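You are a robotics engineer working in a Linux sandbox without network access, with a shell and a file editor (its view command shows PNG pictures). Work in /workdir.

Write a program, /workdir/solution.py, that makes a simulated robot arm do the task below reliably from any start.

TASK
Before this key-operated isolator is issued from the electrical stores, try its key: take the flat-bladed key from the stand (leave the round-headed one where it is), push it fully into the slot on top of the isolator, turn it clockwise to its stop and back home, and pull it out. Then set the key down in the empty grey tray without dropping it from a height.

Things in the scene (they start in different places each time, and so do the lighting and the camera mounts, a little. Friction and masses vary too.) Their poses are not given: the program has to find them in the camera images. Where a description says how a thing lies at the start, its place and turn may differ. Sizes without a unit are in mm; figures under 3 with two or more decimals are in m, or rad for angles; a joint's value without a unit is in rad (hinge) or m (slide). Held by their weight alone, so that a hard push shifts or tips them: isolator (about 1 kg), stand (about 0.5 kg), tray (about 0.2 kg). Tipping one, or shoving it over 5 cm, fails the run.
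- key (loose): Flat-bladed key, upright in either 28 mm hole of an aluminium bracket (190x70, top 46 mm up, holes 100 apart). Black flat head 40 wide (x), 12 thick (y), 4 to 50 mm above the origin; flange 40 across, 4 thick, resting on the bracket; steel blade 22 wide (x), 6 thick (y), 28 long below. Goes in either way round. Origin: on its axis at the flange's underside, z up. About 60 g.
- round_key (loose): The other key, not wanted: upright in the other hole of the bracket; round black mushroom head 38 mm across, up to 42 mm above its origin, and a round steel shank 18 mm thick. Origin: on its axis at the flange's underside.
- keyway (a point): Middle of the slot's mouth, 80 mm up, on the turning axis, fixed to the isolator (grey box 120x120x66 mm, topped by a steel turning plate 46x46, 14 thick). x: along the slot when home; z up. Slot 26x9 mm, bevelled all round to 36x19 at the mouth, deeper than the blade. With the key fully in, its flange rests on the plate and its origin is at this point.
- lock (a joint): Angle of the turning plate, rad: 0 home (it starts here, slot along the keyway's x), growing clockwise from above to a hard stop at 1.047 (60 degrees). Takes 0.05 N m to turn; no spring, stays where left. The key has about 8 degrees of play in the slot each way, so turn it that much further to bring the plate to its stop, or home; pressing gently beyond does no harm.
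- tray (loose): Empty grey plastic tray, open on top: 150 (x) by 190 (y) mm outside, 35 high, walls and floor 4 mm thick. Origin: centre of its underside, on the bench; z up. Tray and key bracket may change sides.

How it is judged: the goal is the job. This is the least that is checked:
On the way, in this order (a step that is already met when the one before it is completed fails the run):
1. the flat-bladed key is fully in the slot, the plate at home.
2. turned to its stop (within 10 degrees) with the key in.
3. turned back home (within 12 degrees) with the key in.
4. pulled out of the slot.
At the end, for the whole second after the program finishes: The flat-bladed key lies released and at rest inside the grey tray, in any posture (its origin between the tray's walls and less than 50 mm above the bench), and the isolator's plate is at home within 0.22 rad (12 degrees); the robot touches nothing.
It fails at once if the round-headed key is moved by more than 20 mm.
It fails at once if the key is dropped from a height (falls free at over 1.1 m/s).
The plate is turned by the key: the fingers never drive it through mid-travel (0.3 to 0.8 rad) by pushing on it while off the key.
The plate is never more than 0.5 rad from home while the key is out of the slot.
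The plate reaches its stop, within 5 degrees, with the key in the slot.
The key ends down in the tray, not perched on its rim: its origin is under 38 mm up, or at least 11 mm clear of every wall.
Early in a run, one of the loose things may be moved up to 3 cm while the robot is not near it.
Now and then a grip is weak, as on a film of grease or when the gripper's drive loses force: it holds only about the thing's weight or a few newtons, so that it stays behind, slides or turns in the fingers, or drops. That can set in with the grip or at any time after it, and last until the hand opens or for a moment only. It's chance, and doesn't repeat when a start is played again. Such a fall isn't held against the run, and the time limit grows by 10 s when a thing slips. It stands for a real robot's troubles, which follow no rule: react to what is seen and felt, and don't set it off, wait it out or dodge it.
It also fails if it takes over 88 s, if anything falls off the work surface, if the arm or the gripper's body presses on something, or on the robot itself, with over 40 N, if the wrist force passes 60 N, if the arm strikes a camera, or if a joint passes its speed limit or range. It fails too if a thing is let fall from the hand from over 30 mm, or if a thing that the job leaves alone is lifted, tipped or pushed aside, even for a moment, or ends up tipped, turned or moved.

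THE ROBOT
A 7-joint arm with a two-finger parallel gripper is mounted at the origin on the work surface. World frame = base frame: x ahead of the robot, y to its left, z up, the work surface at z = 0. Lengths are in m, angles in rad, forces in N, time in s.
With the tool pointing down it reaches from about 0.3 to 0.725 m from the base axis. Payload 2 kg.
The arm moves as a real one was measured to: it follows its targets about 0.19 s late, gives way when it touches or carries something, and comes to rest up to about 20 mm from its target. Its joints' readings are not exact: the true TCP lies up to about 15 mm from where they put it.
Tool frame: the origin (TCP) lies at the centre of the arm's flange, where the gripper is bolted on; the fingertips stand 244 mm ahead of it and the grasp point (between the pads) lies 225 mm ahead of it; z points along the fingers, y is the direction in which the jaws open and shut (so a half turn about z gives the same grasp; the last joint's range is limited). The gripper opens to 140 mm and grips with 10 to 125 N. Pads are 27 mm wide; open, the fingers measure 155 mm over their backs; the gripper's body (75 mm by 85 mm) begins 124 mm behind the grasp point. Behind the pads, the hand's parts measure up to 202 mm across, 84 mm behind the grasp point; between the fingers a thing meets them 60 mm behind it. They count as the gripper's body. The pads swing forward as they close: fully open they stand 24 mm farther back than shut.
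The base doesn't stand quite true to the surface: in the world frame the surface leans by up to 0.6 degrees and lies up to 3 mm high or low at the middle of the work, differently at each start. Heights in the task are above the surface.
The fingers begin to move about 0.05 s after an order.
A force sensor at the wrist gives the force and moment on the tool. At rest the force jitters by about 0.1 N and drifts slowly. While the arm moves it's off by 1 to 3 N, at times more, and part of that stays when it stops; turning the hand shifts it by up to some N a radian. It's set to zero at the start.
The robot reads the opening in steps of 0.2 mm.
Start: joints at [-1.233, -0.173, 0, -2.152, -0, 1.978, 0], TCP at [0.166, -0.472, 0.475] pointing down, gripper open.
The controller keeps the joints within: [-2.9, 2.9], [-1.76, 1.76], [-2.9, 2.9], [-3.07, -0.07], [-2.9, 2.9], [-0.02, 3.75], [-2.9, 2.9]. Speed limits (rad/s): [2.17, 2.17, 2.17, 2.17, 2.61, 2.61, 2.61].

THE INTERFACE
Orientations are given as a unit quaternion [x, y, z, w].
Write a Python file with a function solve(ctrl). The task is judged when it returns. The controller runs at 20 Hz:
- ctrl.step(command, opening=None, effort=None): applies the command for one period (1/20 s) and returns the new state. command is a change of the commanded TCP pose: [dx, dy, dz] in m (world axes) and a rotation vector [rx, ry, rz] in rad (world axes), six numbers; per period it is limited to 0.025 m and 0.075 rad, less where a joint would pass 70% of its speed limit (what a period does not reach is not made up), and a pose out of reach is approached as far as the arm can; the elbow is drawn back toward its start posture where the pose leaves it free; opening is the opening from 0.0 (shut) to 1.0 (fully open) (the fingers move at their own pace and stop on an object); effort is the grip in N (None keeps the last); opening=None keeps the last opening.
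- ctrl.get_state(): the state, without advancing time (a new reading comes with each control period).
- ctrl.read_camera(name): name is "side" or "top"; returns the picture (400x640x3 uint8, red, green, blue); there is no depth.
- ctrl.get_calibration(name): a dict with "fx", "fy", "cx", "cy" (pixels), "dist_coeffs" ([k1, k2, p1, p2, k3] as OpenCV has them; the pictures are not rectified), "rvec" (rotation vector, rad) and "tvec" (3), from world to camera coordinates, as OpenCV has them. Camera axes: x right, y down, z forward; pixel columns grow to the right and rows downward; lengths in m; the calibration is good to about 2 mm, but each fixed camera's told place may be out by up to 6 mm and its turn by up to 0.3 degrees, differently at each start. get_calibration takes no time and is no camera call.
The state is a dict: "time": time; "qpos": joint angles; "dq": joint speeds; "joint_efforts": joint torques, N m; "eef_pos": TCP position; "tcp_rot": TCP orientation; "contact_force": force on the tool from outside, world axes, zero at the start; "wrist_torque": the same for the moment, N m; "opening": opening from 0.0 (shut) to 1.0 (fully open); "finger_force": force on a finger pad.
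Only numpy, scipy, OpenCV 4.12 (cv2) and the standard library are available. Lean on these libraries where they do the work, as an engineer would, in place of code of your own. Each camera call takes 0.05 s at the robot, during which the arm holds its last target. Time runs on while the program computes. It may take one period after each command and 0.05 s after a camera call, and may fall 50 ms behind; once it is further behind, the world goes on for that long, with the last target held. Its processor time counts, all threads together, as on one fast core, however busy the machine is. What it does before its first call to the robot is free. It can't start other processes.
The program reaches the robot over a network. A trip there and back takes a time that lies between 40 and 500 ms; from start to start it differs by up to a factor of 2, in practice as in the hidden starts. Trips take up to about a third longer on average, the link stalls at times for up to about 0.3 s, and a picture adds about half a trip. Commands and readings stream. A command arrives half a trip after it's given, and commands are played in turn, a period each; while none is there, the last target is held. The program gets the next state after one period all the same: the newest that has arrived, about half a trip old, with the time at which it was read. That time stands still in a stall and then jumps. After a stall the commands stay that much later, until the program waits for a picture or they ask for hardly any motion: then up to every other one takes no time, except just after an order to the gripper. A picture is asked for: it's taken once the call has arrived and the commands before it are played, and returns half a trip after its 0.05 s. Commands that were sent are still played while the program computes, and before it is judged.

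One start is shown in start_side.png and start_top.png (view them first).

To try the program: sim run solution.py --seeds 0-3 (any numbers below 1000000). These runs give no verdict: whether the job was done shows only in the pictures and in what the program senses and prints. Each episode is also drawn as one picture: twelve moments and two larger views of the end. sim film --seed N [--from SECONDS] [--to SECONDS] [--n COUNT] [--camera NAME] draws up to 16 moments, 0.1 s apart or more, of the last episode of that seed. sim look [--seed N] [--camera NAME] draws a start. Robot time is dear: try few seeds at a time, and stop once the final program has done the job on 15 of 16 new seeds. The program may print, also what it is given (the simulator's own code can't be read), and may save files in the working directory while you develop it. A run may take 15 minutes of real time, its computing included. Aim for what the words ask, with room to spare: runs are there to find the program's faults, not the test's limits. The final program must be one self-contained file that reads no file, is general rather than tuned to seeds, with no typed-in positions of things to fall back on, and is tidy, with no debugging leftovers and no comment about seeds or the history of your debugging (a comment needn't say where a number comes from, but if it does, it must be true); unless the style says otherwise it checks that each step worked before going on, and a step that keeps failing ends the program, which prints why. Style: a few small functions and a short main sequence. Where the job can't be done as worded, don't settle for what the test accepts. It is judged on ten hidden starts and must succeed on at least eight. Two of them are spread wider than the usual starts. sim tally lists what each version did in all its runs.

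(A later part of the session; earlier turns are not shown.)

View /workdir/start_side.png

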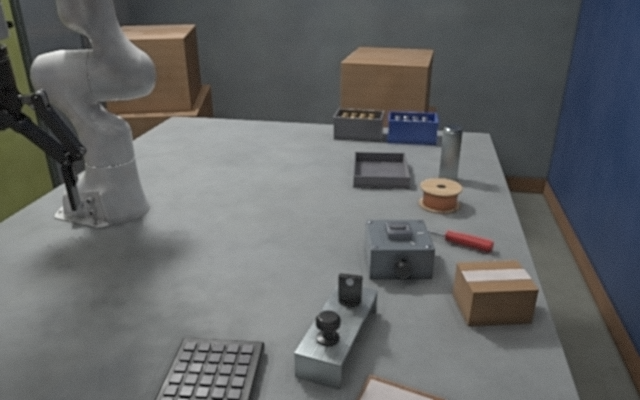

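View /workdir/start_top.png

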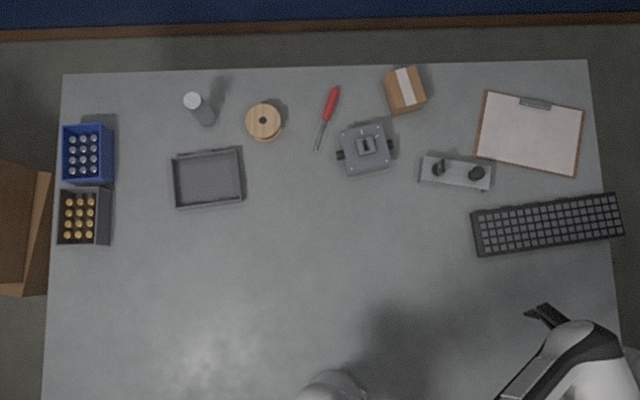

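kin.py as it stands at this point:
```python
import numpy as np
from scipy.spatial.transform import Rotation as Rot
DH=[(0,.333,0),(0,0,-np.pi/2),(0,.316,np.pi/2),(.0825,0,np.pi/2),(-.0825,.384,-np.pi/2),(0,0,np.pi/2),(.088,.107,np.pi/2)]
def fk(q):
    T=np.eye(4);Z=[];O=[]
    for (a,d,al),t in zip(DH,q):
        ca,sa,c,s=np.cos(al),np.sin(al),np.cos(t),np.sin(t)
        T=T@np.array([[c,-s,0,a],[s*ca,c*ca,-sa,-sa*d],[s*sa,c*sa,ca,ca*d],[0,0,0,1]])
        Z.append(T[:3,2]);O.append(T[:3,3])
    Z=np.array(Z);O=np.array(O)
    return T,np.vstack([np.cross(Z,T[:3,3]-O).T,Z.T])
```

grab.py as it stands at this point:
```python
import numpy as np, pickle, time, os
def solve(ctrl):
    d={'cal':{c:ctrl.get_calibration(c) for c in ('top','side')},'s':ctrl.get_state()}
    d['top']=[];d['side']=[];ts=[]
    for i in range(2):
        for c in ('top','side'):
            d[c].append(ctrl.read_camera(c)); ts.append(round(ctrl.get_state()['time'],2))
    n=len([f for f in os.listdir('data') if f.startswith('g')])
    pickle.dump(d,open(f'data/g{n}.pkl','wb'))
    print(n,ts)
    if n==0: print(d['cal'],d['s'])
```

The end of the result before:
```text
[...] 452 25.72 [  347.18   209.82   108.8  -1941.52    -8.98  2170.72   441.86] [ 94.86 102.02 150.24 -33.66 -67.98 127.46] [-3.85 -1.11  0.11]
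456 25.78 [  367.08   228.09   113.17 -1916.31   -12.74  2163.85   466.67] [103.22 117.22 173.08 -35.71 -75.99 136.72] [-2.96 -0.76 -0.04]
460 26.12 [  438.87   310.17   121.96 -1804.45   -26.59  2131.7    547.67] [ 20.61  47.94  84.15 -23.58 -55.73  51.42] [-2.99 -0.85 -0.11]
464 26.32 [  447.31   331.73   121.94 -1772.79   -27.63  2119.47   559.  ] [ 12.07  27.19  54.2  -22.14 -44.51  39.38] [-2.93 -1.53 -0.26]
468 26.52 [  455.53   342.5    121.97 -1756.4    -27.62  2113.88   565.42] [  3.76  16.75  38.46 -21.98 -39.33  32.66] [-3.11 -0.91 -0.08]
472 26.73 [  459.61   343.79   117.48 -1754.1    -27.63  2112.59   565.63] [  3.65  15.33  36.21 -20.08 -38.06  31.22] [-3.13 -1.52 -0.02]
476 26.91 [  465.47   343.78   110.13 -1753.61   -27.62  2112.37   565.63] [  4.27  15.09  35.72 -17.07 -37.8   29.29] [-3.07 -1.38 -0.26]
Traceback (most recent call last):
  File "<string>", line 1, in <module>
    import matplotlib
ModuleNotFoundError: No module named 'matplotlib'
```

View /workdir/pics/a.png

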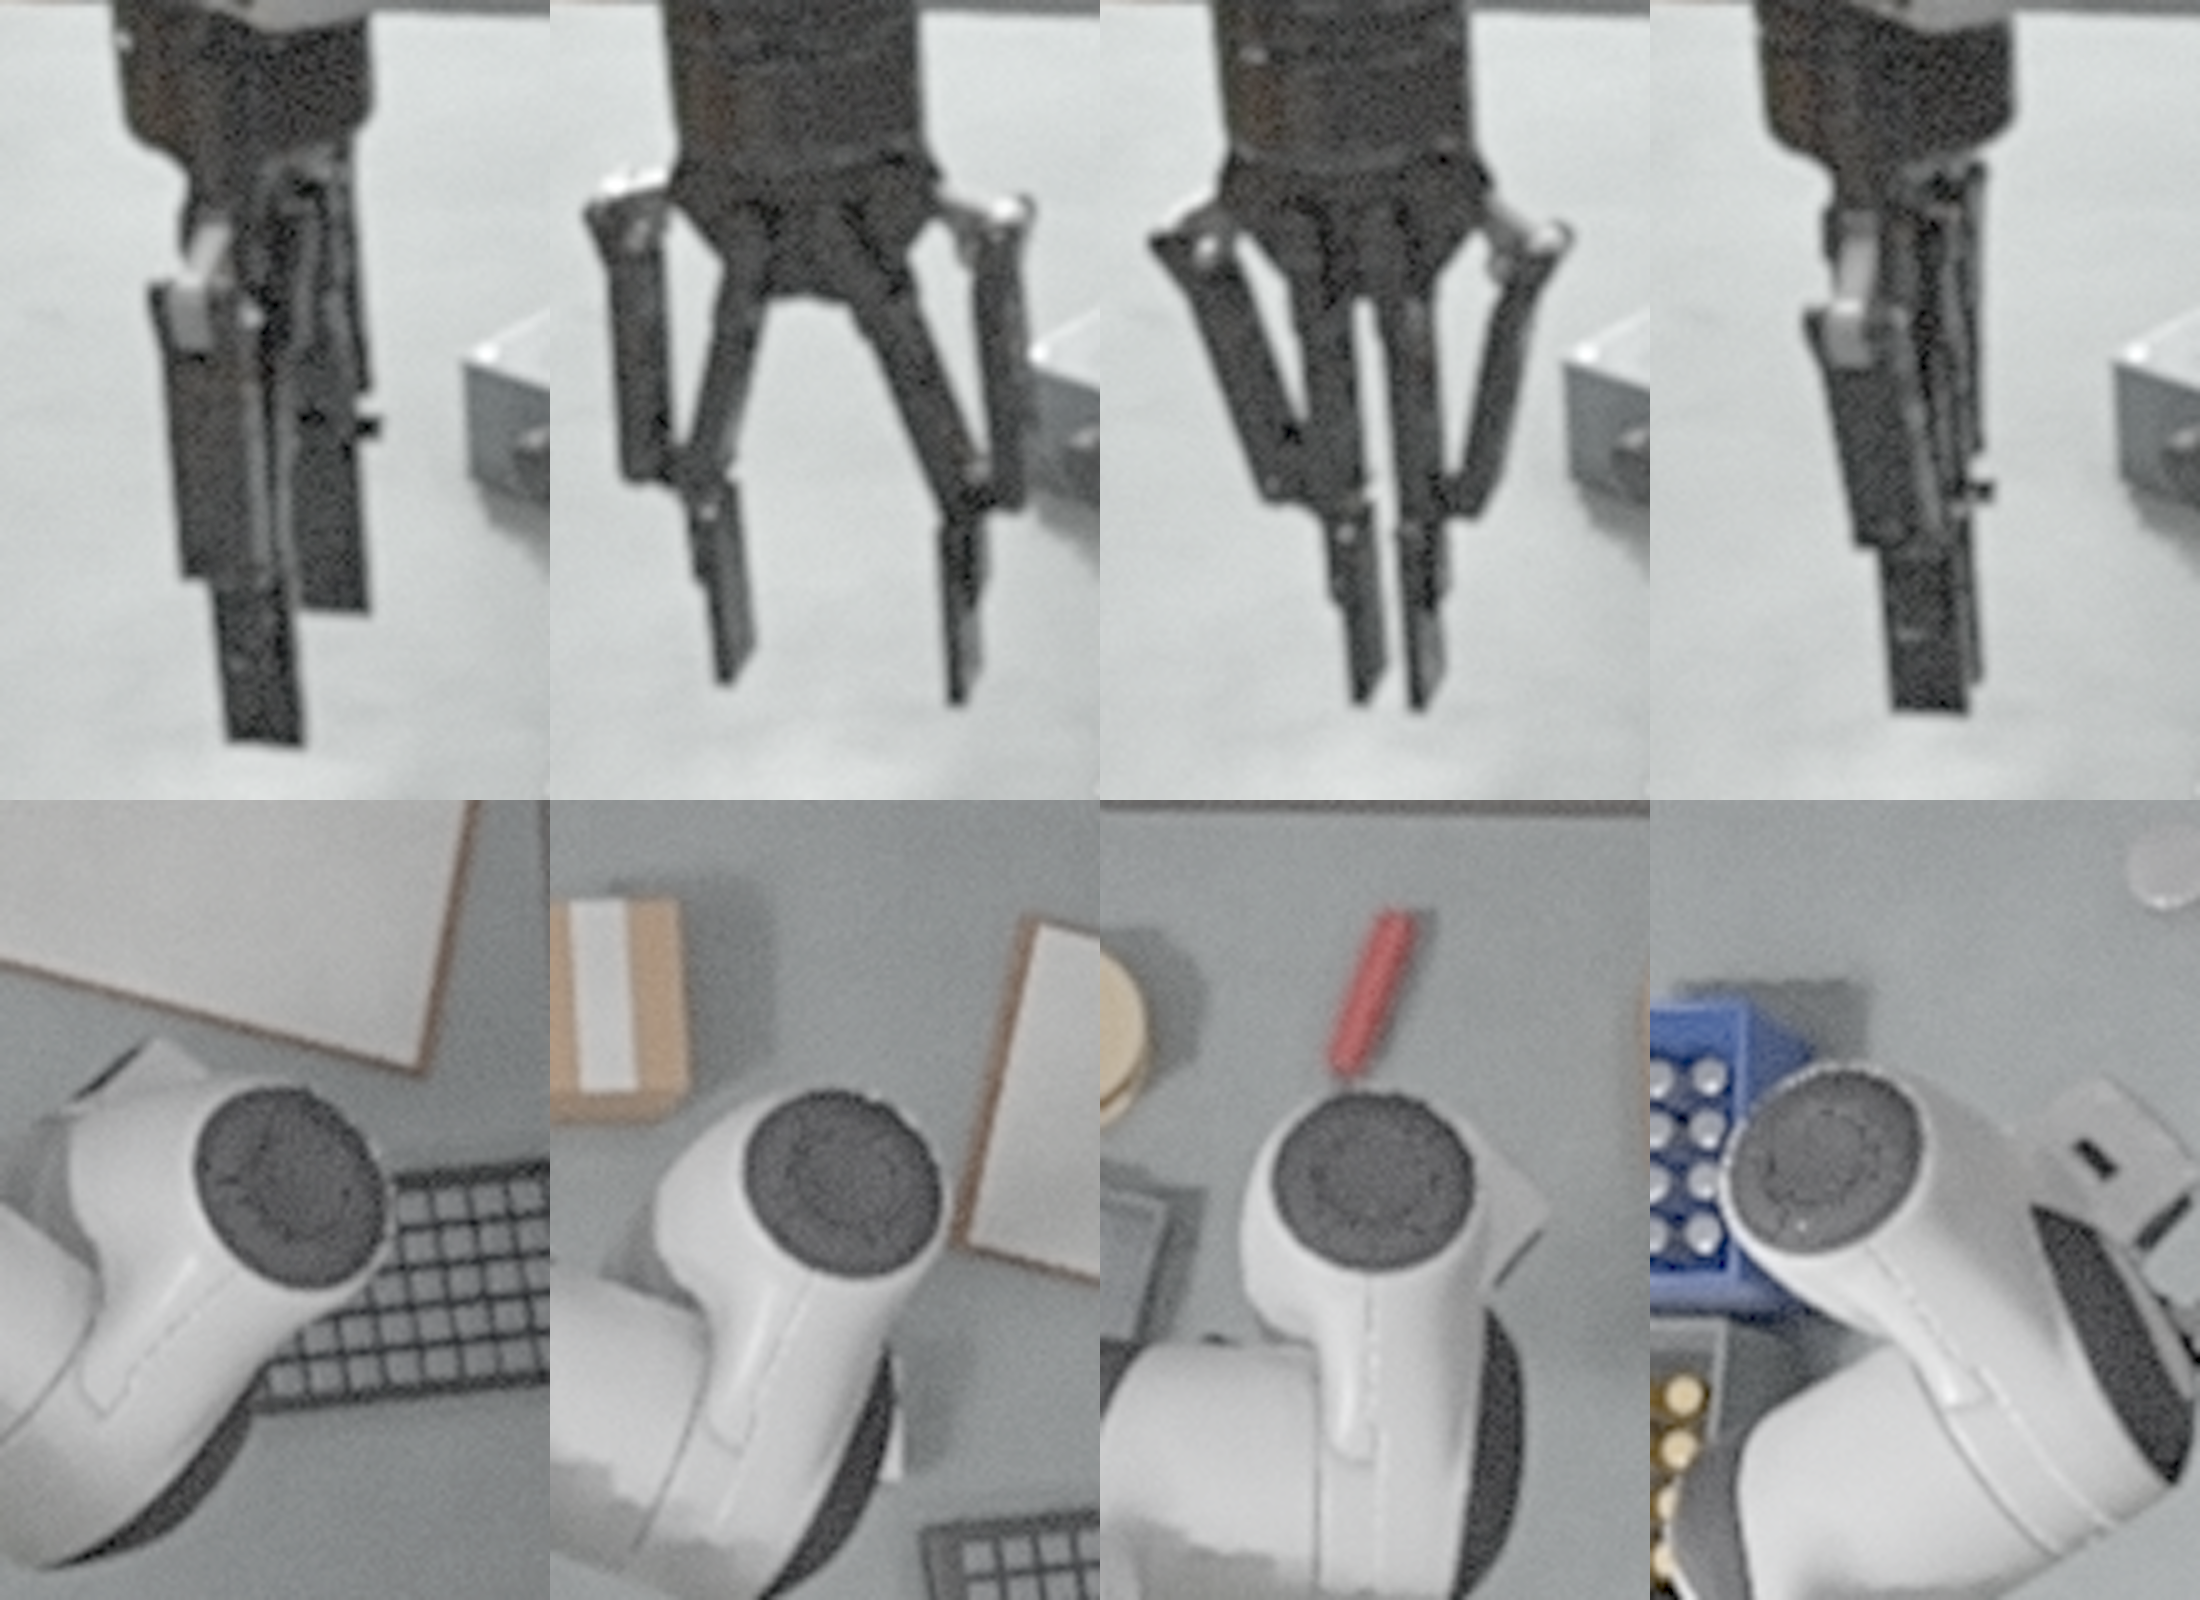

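```bash
cd /workdir; python3 -c "
from kin import *
import pickle
np.set_printoptions(suppress=True,linewidth=200,precision=2)
d=pickle.load(open('data/e1.pkl','rb'))
L=d['log']
for i in range(250,400,12):
    P,Q,s=L[i]
    tau=np.mean([l[2]['joint_efforts'] for l in L[i-1:i+2]],0)
    T,J=fk(s['qpos']);e=np.r_[P-s['eef_pos'],(Rot.from_quat(Q)*Rot.from_quat(s['tcp_rot']).inv()).as_rotvec()]
    dq=np.linalg.solve(J[:,[0,1,3,4,5,6]],e);dq=np.insert(dq,2,0)
    K=J.T@np.diag([750]*3+[15]*3)@J+np.diag([40,30,50,25,35,25,10])
    K2=J.T@np.diag([400]*3+[15]*3)@J+np.diag([40,30,50,25,35,25,10])
    print(i,P*1e3,tau,K@dq,K2@dq)
for i in (52,104,172,208,248,432,472):
    P,Q,s=L[i]
    T,J=fk(s['qpos']);e=np.r_[P-s['eef_pos'],(Rot.from_quat(Q)*Rot.from_quat(s['tcp_rot']).inv()).as_rotvec()]
    dq=np.linalg.solve(J[:,[0,1,3,4,5,6]],e);dq=np.insert(dq,2,0)
    K=J.T@np.diag([750]*3+[15]*3)@J+np.diag([40,30,50,25,35,25,10])
    K2=J.T@np.diag([400]*3+[15]*3)@J+np.diag([40,30,50,25,35,25,10])
    print(i,K@dq,K2@dq,s['wrist_torque'])
"
```

```text
250 [550.  -0. 380.] [  0.44 -35.25  -0.14  22.79   0.35   3.15   0.42] [ 0.49 -3.04  0.39 -0.03 -0.24  0.48  0.47] [ 0.2  -2.1   0.09 -0.18 -0.26  0.56  0.47]
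262 [552.   0. 380.] [  0.46 -35.25  -0.2   23.17   0.45   3.16   0.41] [ 0.38 -2.84  0.3   0.54 -0.16  0.55  0.46] [ 0.14 -1.91  0.04  0.2  -0.18  0.56  0.46]
274 [554.   0. 380.] [  0.45 -35.16  -0.3   23.53   0.49   3.15   0.4 ] [ 0.34 -2.62  0.26  1.1  -0.1   0.62  0.46] [ 0.11 -1.71  0.02  0.58 -0.12  0.56  0.46]
286 [556.   0. 380.] [  0.47 -35.01  -0.35  23.89   0.57   3.16   0.39] [ 0.35 -2.38  0.26  1.64 -0.05  0.69  0.45] [ 0.12 -1.49  0.03  0.95 -0.07  0.56  0.45]
298 [558.   0. 380.] [  0.46 -34.87  -0.39  24.27   0.59   3.17   0.4 ] [ 0.34 -2.13  0.25  2.18 -0.    0.76  0.44] [ 0.12 -1.28  0.02  1.31 -0.02  0.55  0.44]
310 [558.   2. 380.] [  0.39 -34.91  -0.48  24.27   0.69   3.16   0.45] [ 0.62 -2.13  0.48  2.17  0.09  0.75  0.5 ] [ 0.27 -1.28  0.13  1.31  0.07  0.55  0.5 ]
322 [558.   4. 380.] [  0.4  -34.94  -0.52  24.29   0.75   3.18   0.54] [ 0.76 -2.14  0.59  2.18  0.16  0.75  0.57] [ 0.33 -1.28  0.17  1.31  0.14  0.55  0.57]
334 [558.   6. 380.] [  0.36 -34.97  -0.56  24.29   0.78   3.16   0.54] [ 0.7  -2.15  0.55  2.19  0.21  0.75  0.6 ] [ 0.29 -1.29  0.14  1.32  0.18  0.55  0.6 ]
346 [558.   8. 380.] [  0.38 -34.99  -0.55  24.29   0.79   3.17   0.52] [ 0.7  -2.15  0.54  2.2   0.23  0.75  0.6 ] [ 0.29 -1.29  0.14  1.33  0.21  0.55  0.6 ]
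358 [558.   8. 382.] [  0.46 -35.48  -0.49  24.67   0.83   3.1    0.53] [ 0.43 -3.03  0.32  2.89  0.25  0.75  0.57] [ 0.12 -1.79  0.02  1.72  0.22  0.49  0.57]
370 [558.   8. 384.] [  0.44 -35.67  -0.52  24.6    0.85   2.91   0.52] [ 0.39 -3.49  0.29  3.06  0.27  0.61  0.57] [ 0.1  -2.05  0.    1.8   0.25  0.34  0.57]
382 [558.   8. 386.] [  0.43 -35.9   -0.54  24.66   0.88   2.75   0.5 ] [ 0.39 -3.77  0.29  3.01  0.29  0.41  0.57] [ 0.1  -2.21  0.    1.74  0.27  0.15  0.57]
394 [558.   8. 388.] [  0.44 -36.13  -0.56  24.69   0.88   2.57   0.49] [ 0.38 -4.28  0.29  3.27  0.3   0.29  0.57] [ 0.1  -2.5  -0.    1.86  0.28  0.02  0.57]
52 [ 0.   -0.52 -0.02  2.7  -1.14  0.82 -0.46] [ 0.17 -0.17  0.14  1.76 -1.13  0.51 -0.46] [-0.17  0.09  0.03]
104 [ 0.05 -0.73  0.06  2.81 -0.82  0.85 -0.52] [ 0.2  -0.3   0.19  1.81 -0.81  0.53 -0.52] [-0.32 -0.05  0.05]
172 [ 0.34 -0.81  0.25  2.77  0.5   0.84  0.65] [ 0.04 -0.35 -0.05  1.79  0.48  0.53  0.65] [-0.14  0.07  0.03]
208 [ 0.08 -0.48 -0.03  2.69 -0.48  0.3   0.55] [-0.04 -0.05 -0.15  1.74 -0.49 -0.01  0.55] [-0.14  0.08  0.03]
248 [ 0.63 -3.02  0.52 -0.05 -0.25  0.48  0.47] [ 0.29 -2.09  0.16 -0.19 -0.28  0.56  0.47] [-0.15  0.02  0.03]
432 [ 0.25 -0.58  0.1   2.63 -0.76  0.02  0.52] [ 0.09 -0.09 -0.07  1.68 -0.77 -0.28  0.52] [-0.14  0.05  0.03]
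472 [ 0.22 -0.83  0.02  2.68 -0.74 -0.59  0.59] [ 0.06 -0.12 -0.15  1.74 -0.75 -0.88  0.59] [-0.14  0.07  0.04]
```

```bash
cd /workdir; cat > vis.py <<'E'
import itertools
from collections import namedtuple

import cv2
import numpy as np
from scipy.spatial.transform import Rotation

MM = 1e-3
X, Y, Z = np.eye(3)


# ---------------------------------------------------------------- geometry

def frame(position=(0, 0, 0), rotvec=(0, 0, 0)):
    pose = np.eye(4)
    pose[:3, :3] = cv2.Rodrigues(np.array(rotvec, float))[0]
    pose[:3, 3] = position
    return pose


def moved(pose, shift=(0, 0, 0), turn=(0, 0, 0)):
    """The pose shifted, and turned about its own origin, in world axes."""
    result = frame(pose[:3, 3] + shift, turn)
    result[:3, :3] = result[:3, :3] @ pose[:3, :3]
    return result


def apply(pose, points):
    return points @ pose[:3, :3].T + pose[:3, 3]


def heading(pose):
    return np.arctan2(pose[1, 0], pose[0, 0])


# ---------------------------------------------------------------- shapes

# A convex part. A dark one is known to be darker than what surrounds it.
Part = namedtuple("Part", "points dark")


def box(length, width, bottom, top, dark=False, y=0.0):
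    corners = itertools.product((-length / 2, length / 2), (y - width / 2, y + width / 2), {bottom, top})
    return Part(np.array(list(corners)) * MM, dark)


def cylinder(diameter, bottom, top, dark=True, sides=16):
    angles = np.linspace(0, 2 * np.pi, sides, endpoint=False)
    rim = [(diameter / 2 * np.cos(a), diameter / 2 * np.sin(a), z) for a in angles for z in {bottom, top}]
    return Part(np.array(rim) * MM, dark)


ISOLATOR = [box(120, 120, -80, -14), box(120, 120, -14, -14), box(46, 46, -14, 0), box(46, 46, 0, 0)]
SLOT = [box(28, 11, -4, -4, dark=True)]
BRACKET = [box(70, 190, -46, 0), box(70, 190, 0, 0)]
TRAY = [box(150, 190, 0, 35), box(150, 190, 35, 35), box(142, 182, 35, 35)]
KEY = [cylinder(40, 0, 4), box(40, 12, 4, 50, dark=True)]
ROUND_KEY = [cylinder(40, 0, 4), cylinder(18, 4, 26), cylinder(38, 27, 40)]


# ---------------------------------------------------------------- vision

class Camera:
    def __init__(self, calibration):
        self.matrix = np.array([[calibration["fx"], 0, calibration["cx"]],
                                [0, calibration["fy"], calibration["cy"]], [0, 0, 1]])
        self.undistortion = cv2.initUndistortRectifyMap(
            self.matrix, np.array(calibration["dist_coeffs"]), None, self.matrix, (640, 400), cv2.CV_32FC1)
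        self.told = frame(calibration["tvec"], calibration["rvec"])
        self.pose = self.told

    def project(self, points):
        rays = apply(self.pose, points) @ self.matrix.T
        return rays[..., :2] / rays[..., 2:]


class View:
    """An undistorted grey picture and its gradient."""

    def __init__(self, camera, picture):
        self.camera = camera
        grey = cv2.remap(picture.astype(np.float32) @ np.float32([1, 1, 1]) / 3, *camera.undistortion, cv2.INTER_CUBIC)
        self.grey = cv2.GaussianBlur(grey, (0, 0), 0.5)
        self.gradient = np.dstack([cv2.Sobel(self.grey, -1, 1, 0), cv2.Sobel(self.grey, -1, 0, 1)]) / 8


def compress(gradient):
    """Lets faint edges count next to strong ones."""
    return gradient / np.sqrt(np.abs(gradient) + 2)


def outline(camera, parts, pose, cover=()):
    """Visible points on the parts' outlines, with their picture normals, edge numbers and darkness.

    A part is hidden by those listed after it and by the cover; dark parts merge into one silhouette.
    """
    everything = list(parts) + list(cover)
    hulls = []
    for part in everything:
        pixels = camera.project(apply(pose, part.points))
        order = cv2.convexHull(pixels.astype(np.float32), returnPoints=False).ravel()
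        corners = pixels[order]
        sides = np.roll(corners, -1, 0) - corners
        lengths = np.hypot(*sides.T) + 1e-9
        hulls.append((part.points[order], corners, sides[:, ::-1] * (1, -1) / lengths[:, None], lengths))
    rows = []
    for i, part in enumerate(parts):
        vertices, _, normals, lengths = hulls[i]
        counts = np.round(lengths / 2).astype(int)
        edge = np.repeat(np.arange(len(counts)), counts)
        share = (np.arange(len(edge)) - np.searchsorted(edge, edge) + 0.5) / counts[edge]
        points = vertices[edge] + share[:, None] * (np.roll(vertices, -1, 0) - vertices)[edge]
        beyond = camera.project(apply(pose, points)) + 0.5 * normals[edge]
        visible = np.ones(len(edge), bool)
        for j, (_, corners, outward, _) in enumerate(hulls):
            if j > i or (j < i and part.dark and everything[j].dark):
                visible &= (beyond @ outward.T - (corners * outward).sum(1)).max(1) > 0
        rows.append(np.c_[points, normals[edge], 100 * i + edge, np.full(len(edge), part.dark)][visible])
    rows = np.vstack(rows)
    return rows[:, :3], rows[:, 3:5], rows[:, 5], rows[:, 6] > 0


def edge_support(view, shape, pose, twists):
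    """How well the picture's edges bear out an outline, for each small (shift, turn) of the pose."""
    points, normals, edge, dark = shape
    if len(points) == 0:
        return np.zeros(len(twists))
    turns = Rotation.from_rotvec(twists[:, 3:]).as_matrix() @ pose[:3, :3]
    world = points @ turns.transpose(0, 2, 1) + (pose[:3, 3] + twists[:, None, :3])
    gradient = cv2.remap(view.gradient, view.camera.project(world).astype(np.float32), None, cv2.INTER_CUBIC)
    response = compress(gradient[..., 0] * normals[:, 0] + gradient[..., 1] * normals[:, 1])
    starts = np.flatnonzero(np.diff(edge, prepend=-1))
    sums = np.add.reduceat(response, starts, axis=1)
    return np.where(dark[starts], sums, np.abs(sums)).sum(1) / len(points)


def shifts(reach, *axes):
    """Search directions for fit(): (twist per step, steps each way)."""
    return [(np.r_[axis, 0, 0, 0] * 2 * MM, int(np.ceil(reach / (2 * MM)))) for axis in axes]


def turns(reach, *axes):
    return [(np.r_[0, 0, 0, axis] * 0.04, int(np.ceil(reach / 0.04))) for axis in axes]


def fit(views, parts, pose, freedoms, cover=(), levels=4):
    """The pose near the given one that the views support best, by a grid search that zooms in, and its support."""
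    basis = np.array([twist for twist, _ in freedoms])
    ranges = [range(-steps, steps + 1) for _, steps in freedoms]
    for level in range(levels):
        if level < 2:
            shapes = [outline(view.camera, parts, pose, cover) for view in views]
        twists = np.array(list(itertools.product(*ranges))) @ basis / 2 ** level
        support = np.mean([edge_support(view, shape, pose, twists) for view, shape in zip(views, shapes)], 0)
        best = twists[support.argmax()]
        pose = moved(pose, best[:3], best[3:])
        ranges = [(-1, 0, 1)] * len(basis)
    return pose, support.max()


def across(view):
    """The two world directions that lie across a camera's line of sight."""
    return view.camera.pose[:2, :3]


def candidates(top, rectangles, height, count):
    """The places within the arm's reach where concentric rectangles at a given height show best from above."""
    cell, half = 3 * MM, 200
    projection = top.camera.matrix @ top.camera.pose[:3]
    columns, rows = np.meshgrid(*[np.arange(-half, half, dtype=np.float32) * cell] * 2)
    found = []
    for yaw in np.radians(np.arange(-90, 90, 4)):
        plane = frame((0.5, 0, height), yaw * Z)
        grid = np.array([[cell, 0, -half * cell], [0, cell, -half * cell], [0, 0, 0], [0, 0, 1]])
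        plan = cv2.warpPerspective(top.grey, projection @ plane @ grid, (2 * half, 2 * half),
                                   flags=cv2.INTER_LINEAR | cv2.WARP_INVERSE_MAP)
        slopes = [compress(cv2.Sobel(plan, -1, 0, 1) / 8), compress(cv2.Sobel(plan, -1, 1, 0) / 8)]
        score = np.zeros_like(plan)
        for rectangle in rectangles:
            length, width = np.array(rectangle) * MM / cell
            for axis, window, gap in ((0, (round(length), 1), width), (1, (1, round(width)), length)):
                line = np.sqrt(np.abs(cv2.blur(slopes[axis], window)))
                score += np.roll(line, round(gap / 2), axis) + np.roll(line, -round(gap / 2), axis)
        peaks = (score == cv2.dilate(score, np.ones((15, 15)))) & (score > 0.6 * score.max())
        for value, place in zip(score[peaks], apply(plane, np.c_[columns[peaks], rows[peaks], 0 * rows[peaks]])):
            if 0.3 < np.hypot(*place[:2]) < 0.78 and place[0] > 0.2:
                found.append((value, place, yaw))
    chosen = []
    for _, place, yaw in sorted(found, key=lambda item: -item[0]):
        if all(np.linalg.norm(place - pose[:3, 3]) > 0.015 or abs(np.sin(yaw - heading(pose))) > 0.5 for pose in chosen):
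            chosen.append(frame(place, yaw * Z))
            if len(chosen) == count:
                break
    return chosen
E
cat > tv.py <<'E'
from vis import *
import pickle,time,sys
def draw(im,view,parts,pose,col,s,o,cover=()):
    p=outline(view.camera,parts,pose,cover)[0]
    for u in (view.camera.project(apply(pose,p))-o+.5)*s-.5: cv2.circle(im,tuple(np.round(u).astype(int)),1,col,-1)
def tile(view,items,w=96,s=3):
    c=view.camera.project(items[0][1][:3,3]); o=np.round(c-w/2)
    im=cv2.getRectSubPix(view.grey,(w,w),tuple(o+(w-1)/2)); im=cv2.cvtColor(cv2.resize(np.clip(im*1.3,0,255),None,fx=s,fy=s,interpolation=cv2.INTER_CUBIC).clip(0,255).astype(np.uint8),cv2.COLOR_GRAY2BGR)
    for it in items: draw(im,view,it[0],it[1],(0,255,0),s,o,*it[2:])
    return im
if __name__=='__main__':
  rows=[]
  for n in range(20):
    d=pickle.load(open(f'data/g{n}.pkl','rb'))
    top,side=[View(Camera(d['cal'][c]),d[c][0]) for c in ('top','side')]
    row=[];t=time.process_time();msg=''
    for name,parts,extra,rects,h,z in (('iso',ISOLATOR,SLOT,[(120,120),(46,46),(28,11)],.074,.08),('br',BRACKET,[],[(70,190)],.046,.046),('tray',TRAY,[],[(146,186)],.035,0)):
        res=[]
        for k,c in enumerate(candidates(top,rects,h,5)):
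            c[2,3]=z
            p,a=fit([top],parts+extra,c,shifts(.004,X,Y)+turns(.04,Z))
            q,b=fit([side],parts,p,shifts(.016,*across(side)))
            res.append((a+b,a,b,k,p,q))
        res.sort(key=lambda r:-r[0]); r=res[0]
        other=[x for x in res if np.linalg.norm(x[4][:3,3]-r[4][:3,3])>.02]
        msg+=f'{name} #{r[3]} {r[1]:.2f} {r[2]:.2f} next {other[0][0] if other else 0:.2f} {r[4][:2,3].round(2)} {np.degrees(heading(r[4])):.0f} d{(across(side)@(r[5]-r[4])[:3,3]*1e3).round(1)} | '
        row+=[tile(top,[(parts+extra,r[4])],s=2),tile(side,[(parts,r[5])],s=2)]
    print(n,msg,round(time.process_time()-t,2))
    rows.append(np.hstack(row))
  cv2.imwrite('pics/a.png',np.hstack([np.vstack(rows[:10]),np.vstack(rows[10:])]))
E
OMP_NUM_THREADS=1 OPENBLAS_NUM_THREADS=1 python3 tv.py
```

View /workdir/pics/a.png

```text
0 iso #0 3.67 3.51 next 5.12 [0.47 0.07] -27 d[-3.5 -0.5] | br #0 3.67 3.93 next 6.62 [ 0.55 -0.29] -1 d[-3.2  1. ] | tray #0 3.12 4.11 next 6.66 [0.65 0.22] -15 d[-3.   0.3] |  0.73
1 iso #0 3.24 2.39 next 4.07 [ 0.63 -0.04] 25 d[3.  9.5] | br #0 4.59 3.14 next 4.70 [ 0.54 -0.34] 9 d[-0.5 10.5] | tray #0 3.62 4.22 next 6.54 [0.5  0.27] 1 d[2.2 6.5] |  0.7
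2 iso #0 2.72 2.55 next 4.57 [ 0.61 -0.12] 4 d[4.  3.2] | br #2 2.77 3.52 next 5.51 [ 0.62 -0.31] 4 d[6. 0.] | tray #0 3.68 3.94 next 6.87 [0.45 0.25] 1 d[7.  6.8] |  0.71
3 iso #0 3.48 3.81 next 4.62 [0.56 0.05] -23 d[ 2.3 -0.8] | br #0 3.50 4.82 next 5.09 [ 0.55 -0.27] 7 d[3.2 2. ] | tray #0 3.55 3.67 next 6.57 [0.61 0.25] -10 d[7.3 0.5] |  0.72
4 iso #2 2.74 2.37 next 4.91 [ 0.44 -0.51] -83 d[14.3  9.7] | br #0 5.00 1.90 next 5.49 [ 0.56 -0.16] 20 d[2.  0.8] | tray #2 2.29 3.27 next 4.94 [0.47 0.2 ] -1 d[0.5 0.8] |  0.71
5 iso #1 3.06 3.04 next 4.91 [ 0.68 -0.  ] -12 d[ 0.2 -1. ] | br #0 5.08 2.69 next 6.85 [0.54 0.34] -11 d[-6.3 -2.8] | tray #0 2.92 4.64 next 7.20 [ 0.45 -0.14] -8 d[-4.8  1.5] |  0.72
6 iso #0 3.19 2.38 next 4.88 [0.58 0.02] -16 d[-3. -3.] | br #4 3.57 1.85 next 4.89 [ 0.46 -0.51] 7 d[-1.  17.7] | tray #0 3.58 3.67 next 5.85 [0.46 0.3 ] -6 d[-1.5 -3.7] |  0.73
7 iso #0 3.15 3.34 next 5.27 [0.5  0.06] -7 d[ 2.8 -5. ] | br #2 3.30 3.09 next 5.56 [0.65 0.37] -21 d[ 0.5 -3.8] | tray #4 2.32 3.21 next 3.76 [ 0.42 -0.24] 10 d[ 1.8 -2. ] |  0.77
8 iso #4 3.87 2.56 next 6.31 [ 0.44 -0.52] -83 d[9.2 8.2] | br #0 4.33 2.10 next 5.75 [0.67 0.17] -20 d[0.8 6. ] | tray #1 2.21 2.74 next 3.65 [ 0.48 -0.21] -7 d[1.7 6. ] |  0.74
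9 iso #0 2.76 3.50 next 4.61 [ 0.66 -0.05] 15 d[-8.  3.] | br #3 3.01 3.00 next 4.84 [0.61 0.19] 21 d[-11.8   1.2] | tray #0 2.48 4.27 next 5.65 [ 0.51 -0.25] -13 d[-17.8   0.2] |  0.73
10 iso #0 3.14 2.50 next 5.06 [ 0.44 -0.53] 8 d[17.8 -3.8] | br #4 3.74 2.10 next 5.34 [ 0.4  -0.52] 7 d[13.  17.7] | tray #1 3.37 3.31 next 3.82 [ 0.45 -0.17] 1 d[3. 6.] |  0.69
11 iso #0 3.15 2.14 next 4.31 [ 0.51 -0.08] -20 d[ 4.8 -5. ] | br #0 5.28 3.24 next 4.90 [ 0.43 -0.25] 1 d[ 2.  -2.3] | tray #0 3.06 3.51 next 6.17 [0.54 0.22] -5 d[ 1.5 -5.2] |  0.7
12 iso #0 3.51 2.24 next 5.46 [0.56 0.08] -18 d[-6.5  0.2] | br #0 4.17 1.84 next 4.81 [ 0.63 -0.15] 10 d[-3. -1.] | tray #1 2.41 2.27 next 4.35 [0.51 0.36] 1 d[-2.   6.2] |  0.75
13 iso #0 2.97 2.51 next 4.70 [0.69 0.09] -26 d[0.7 4.2] | br #0 4.70 2.42 next 4.46 [0.43 0.28] -3 d[0.5 2.5] | tray #0 3.28 2.68 next 4.68 [ 0.49 -0.16] 10 d[0.  7.5] |  0.72
14 iso #0 3.00 4.00 next 5.10 [0.66 0.04] -14 d[-5.5  1.7] | br #0 3.66 3.77 next 5.32 [ 0.48 -0.22] -4 d[-7.   0.7] | tray #0 3.58 4.81 next 8.10 [0.59 0.38] 9 d[-4.  1.] |  0.75
15 iso #0 3.56 2.23 next 5.62 [0.64 0.12] 21 d[-3.  7.] | br #0 4.19 2.86 next 5.18 [0.45 0.35] 25 d[-2.5  8.3] | tray #0 3.57 3.01 next 5.71 [ 0.46 -0.22] -12 d[-4.7 12.3] |  0.75
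16 iso #0 3.22 2.38 next 4.46 [ 0.67 -0.03] -9 d[2.8 0.7] | br #0 4.49 2.70 next 5.67 [ 0.5  -0.22] -8 d[ 7.3 -1.5] | tray #1 2.40 2.67 next 4.58 [0.64 0.3 ] 6 d[9.5 2.8] |  0.76
17 iso #2 2.56 2.43 next 4.70 [ 0.43 -0.53] -83 d[17.8 17.2] | br #0 4.94 3.91 next 5.10 [0.45 0.3 ] 10 d[3.8 2.5] | tray #0 2.17 4.03 next 5.77 [ 0.59 -0.29] 3 d[6.8 6.5] |  0.74
18 iso #0 3.22 3.04 next 5.89 [ 0.48 -0.05] -25 d[-0.5 -3.5] | br #0 4.03 2.98 next 6.46 [0.54 0.32] 16 d[ 2.3 -5. ] | tray #0 3.03 3.70 next 5.86 [ 0.42 -0.27] 7 d[-2.2  3.5] |  0.75
19 iso #0 3.29 2.33 next 5.34 [0.44 0.03] -25 d[-5.5  4. ] | br #0 3.64 1.93 next 4.70 [0.5 0.3] 3 d[3.3 3.5] | tray #0 3.26 3.04 next 5.76 [ 0.55 -0.25] -2 d[0.5 9. ] |  0.78
```

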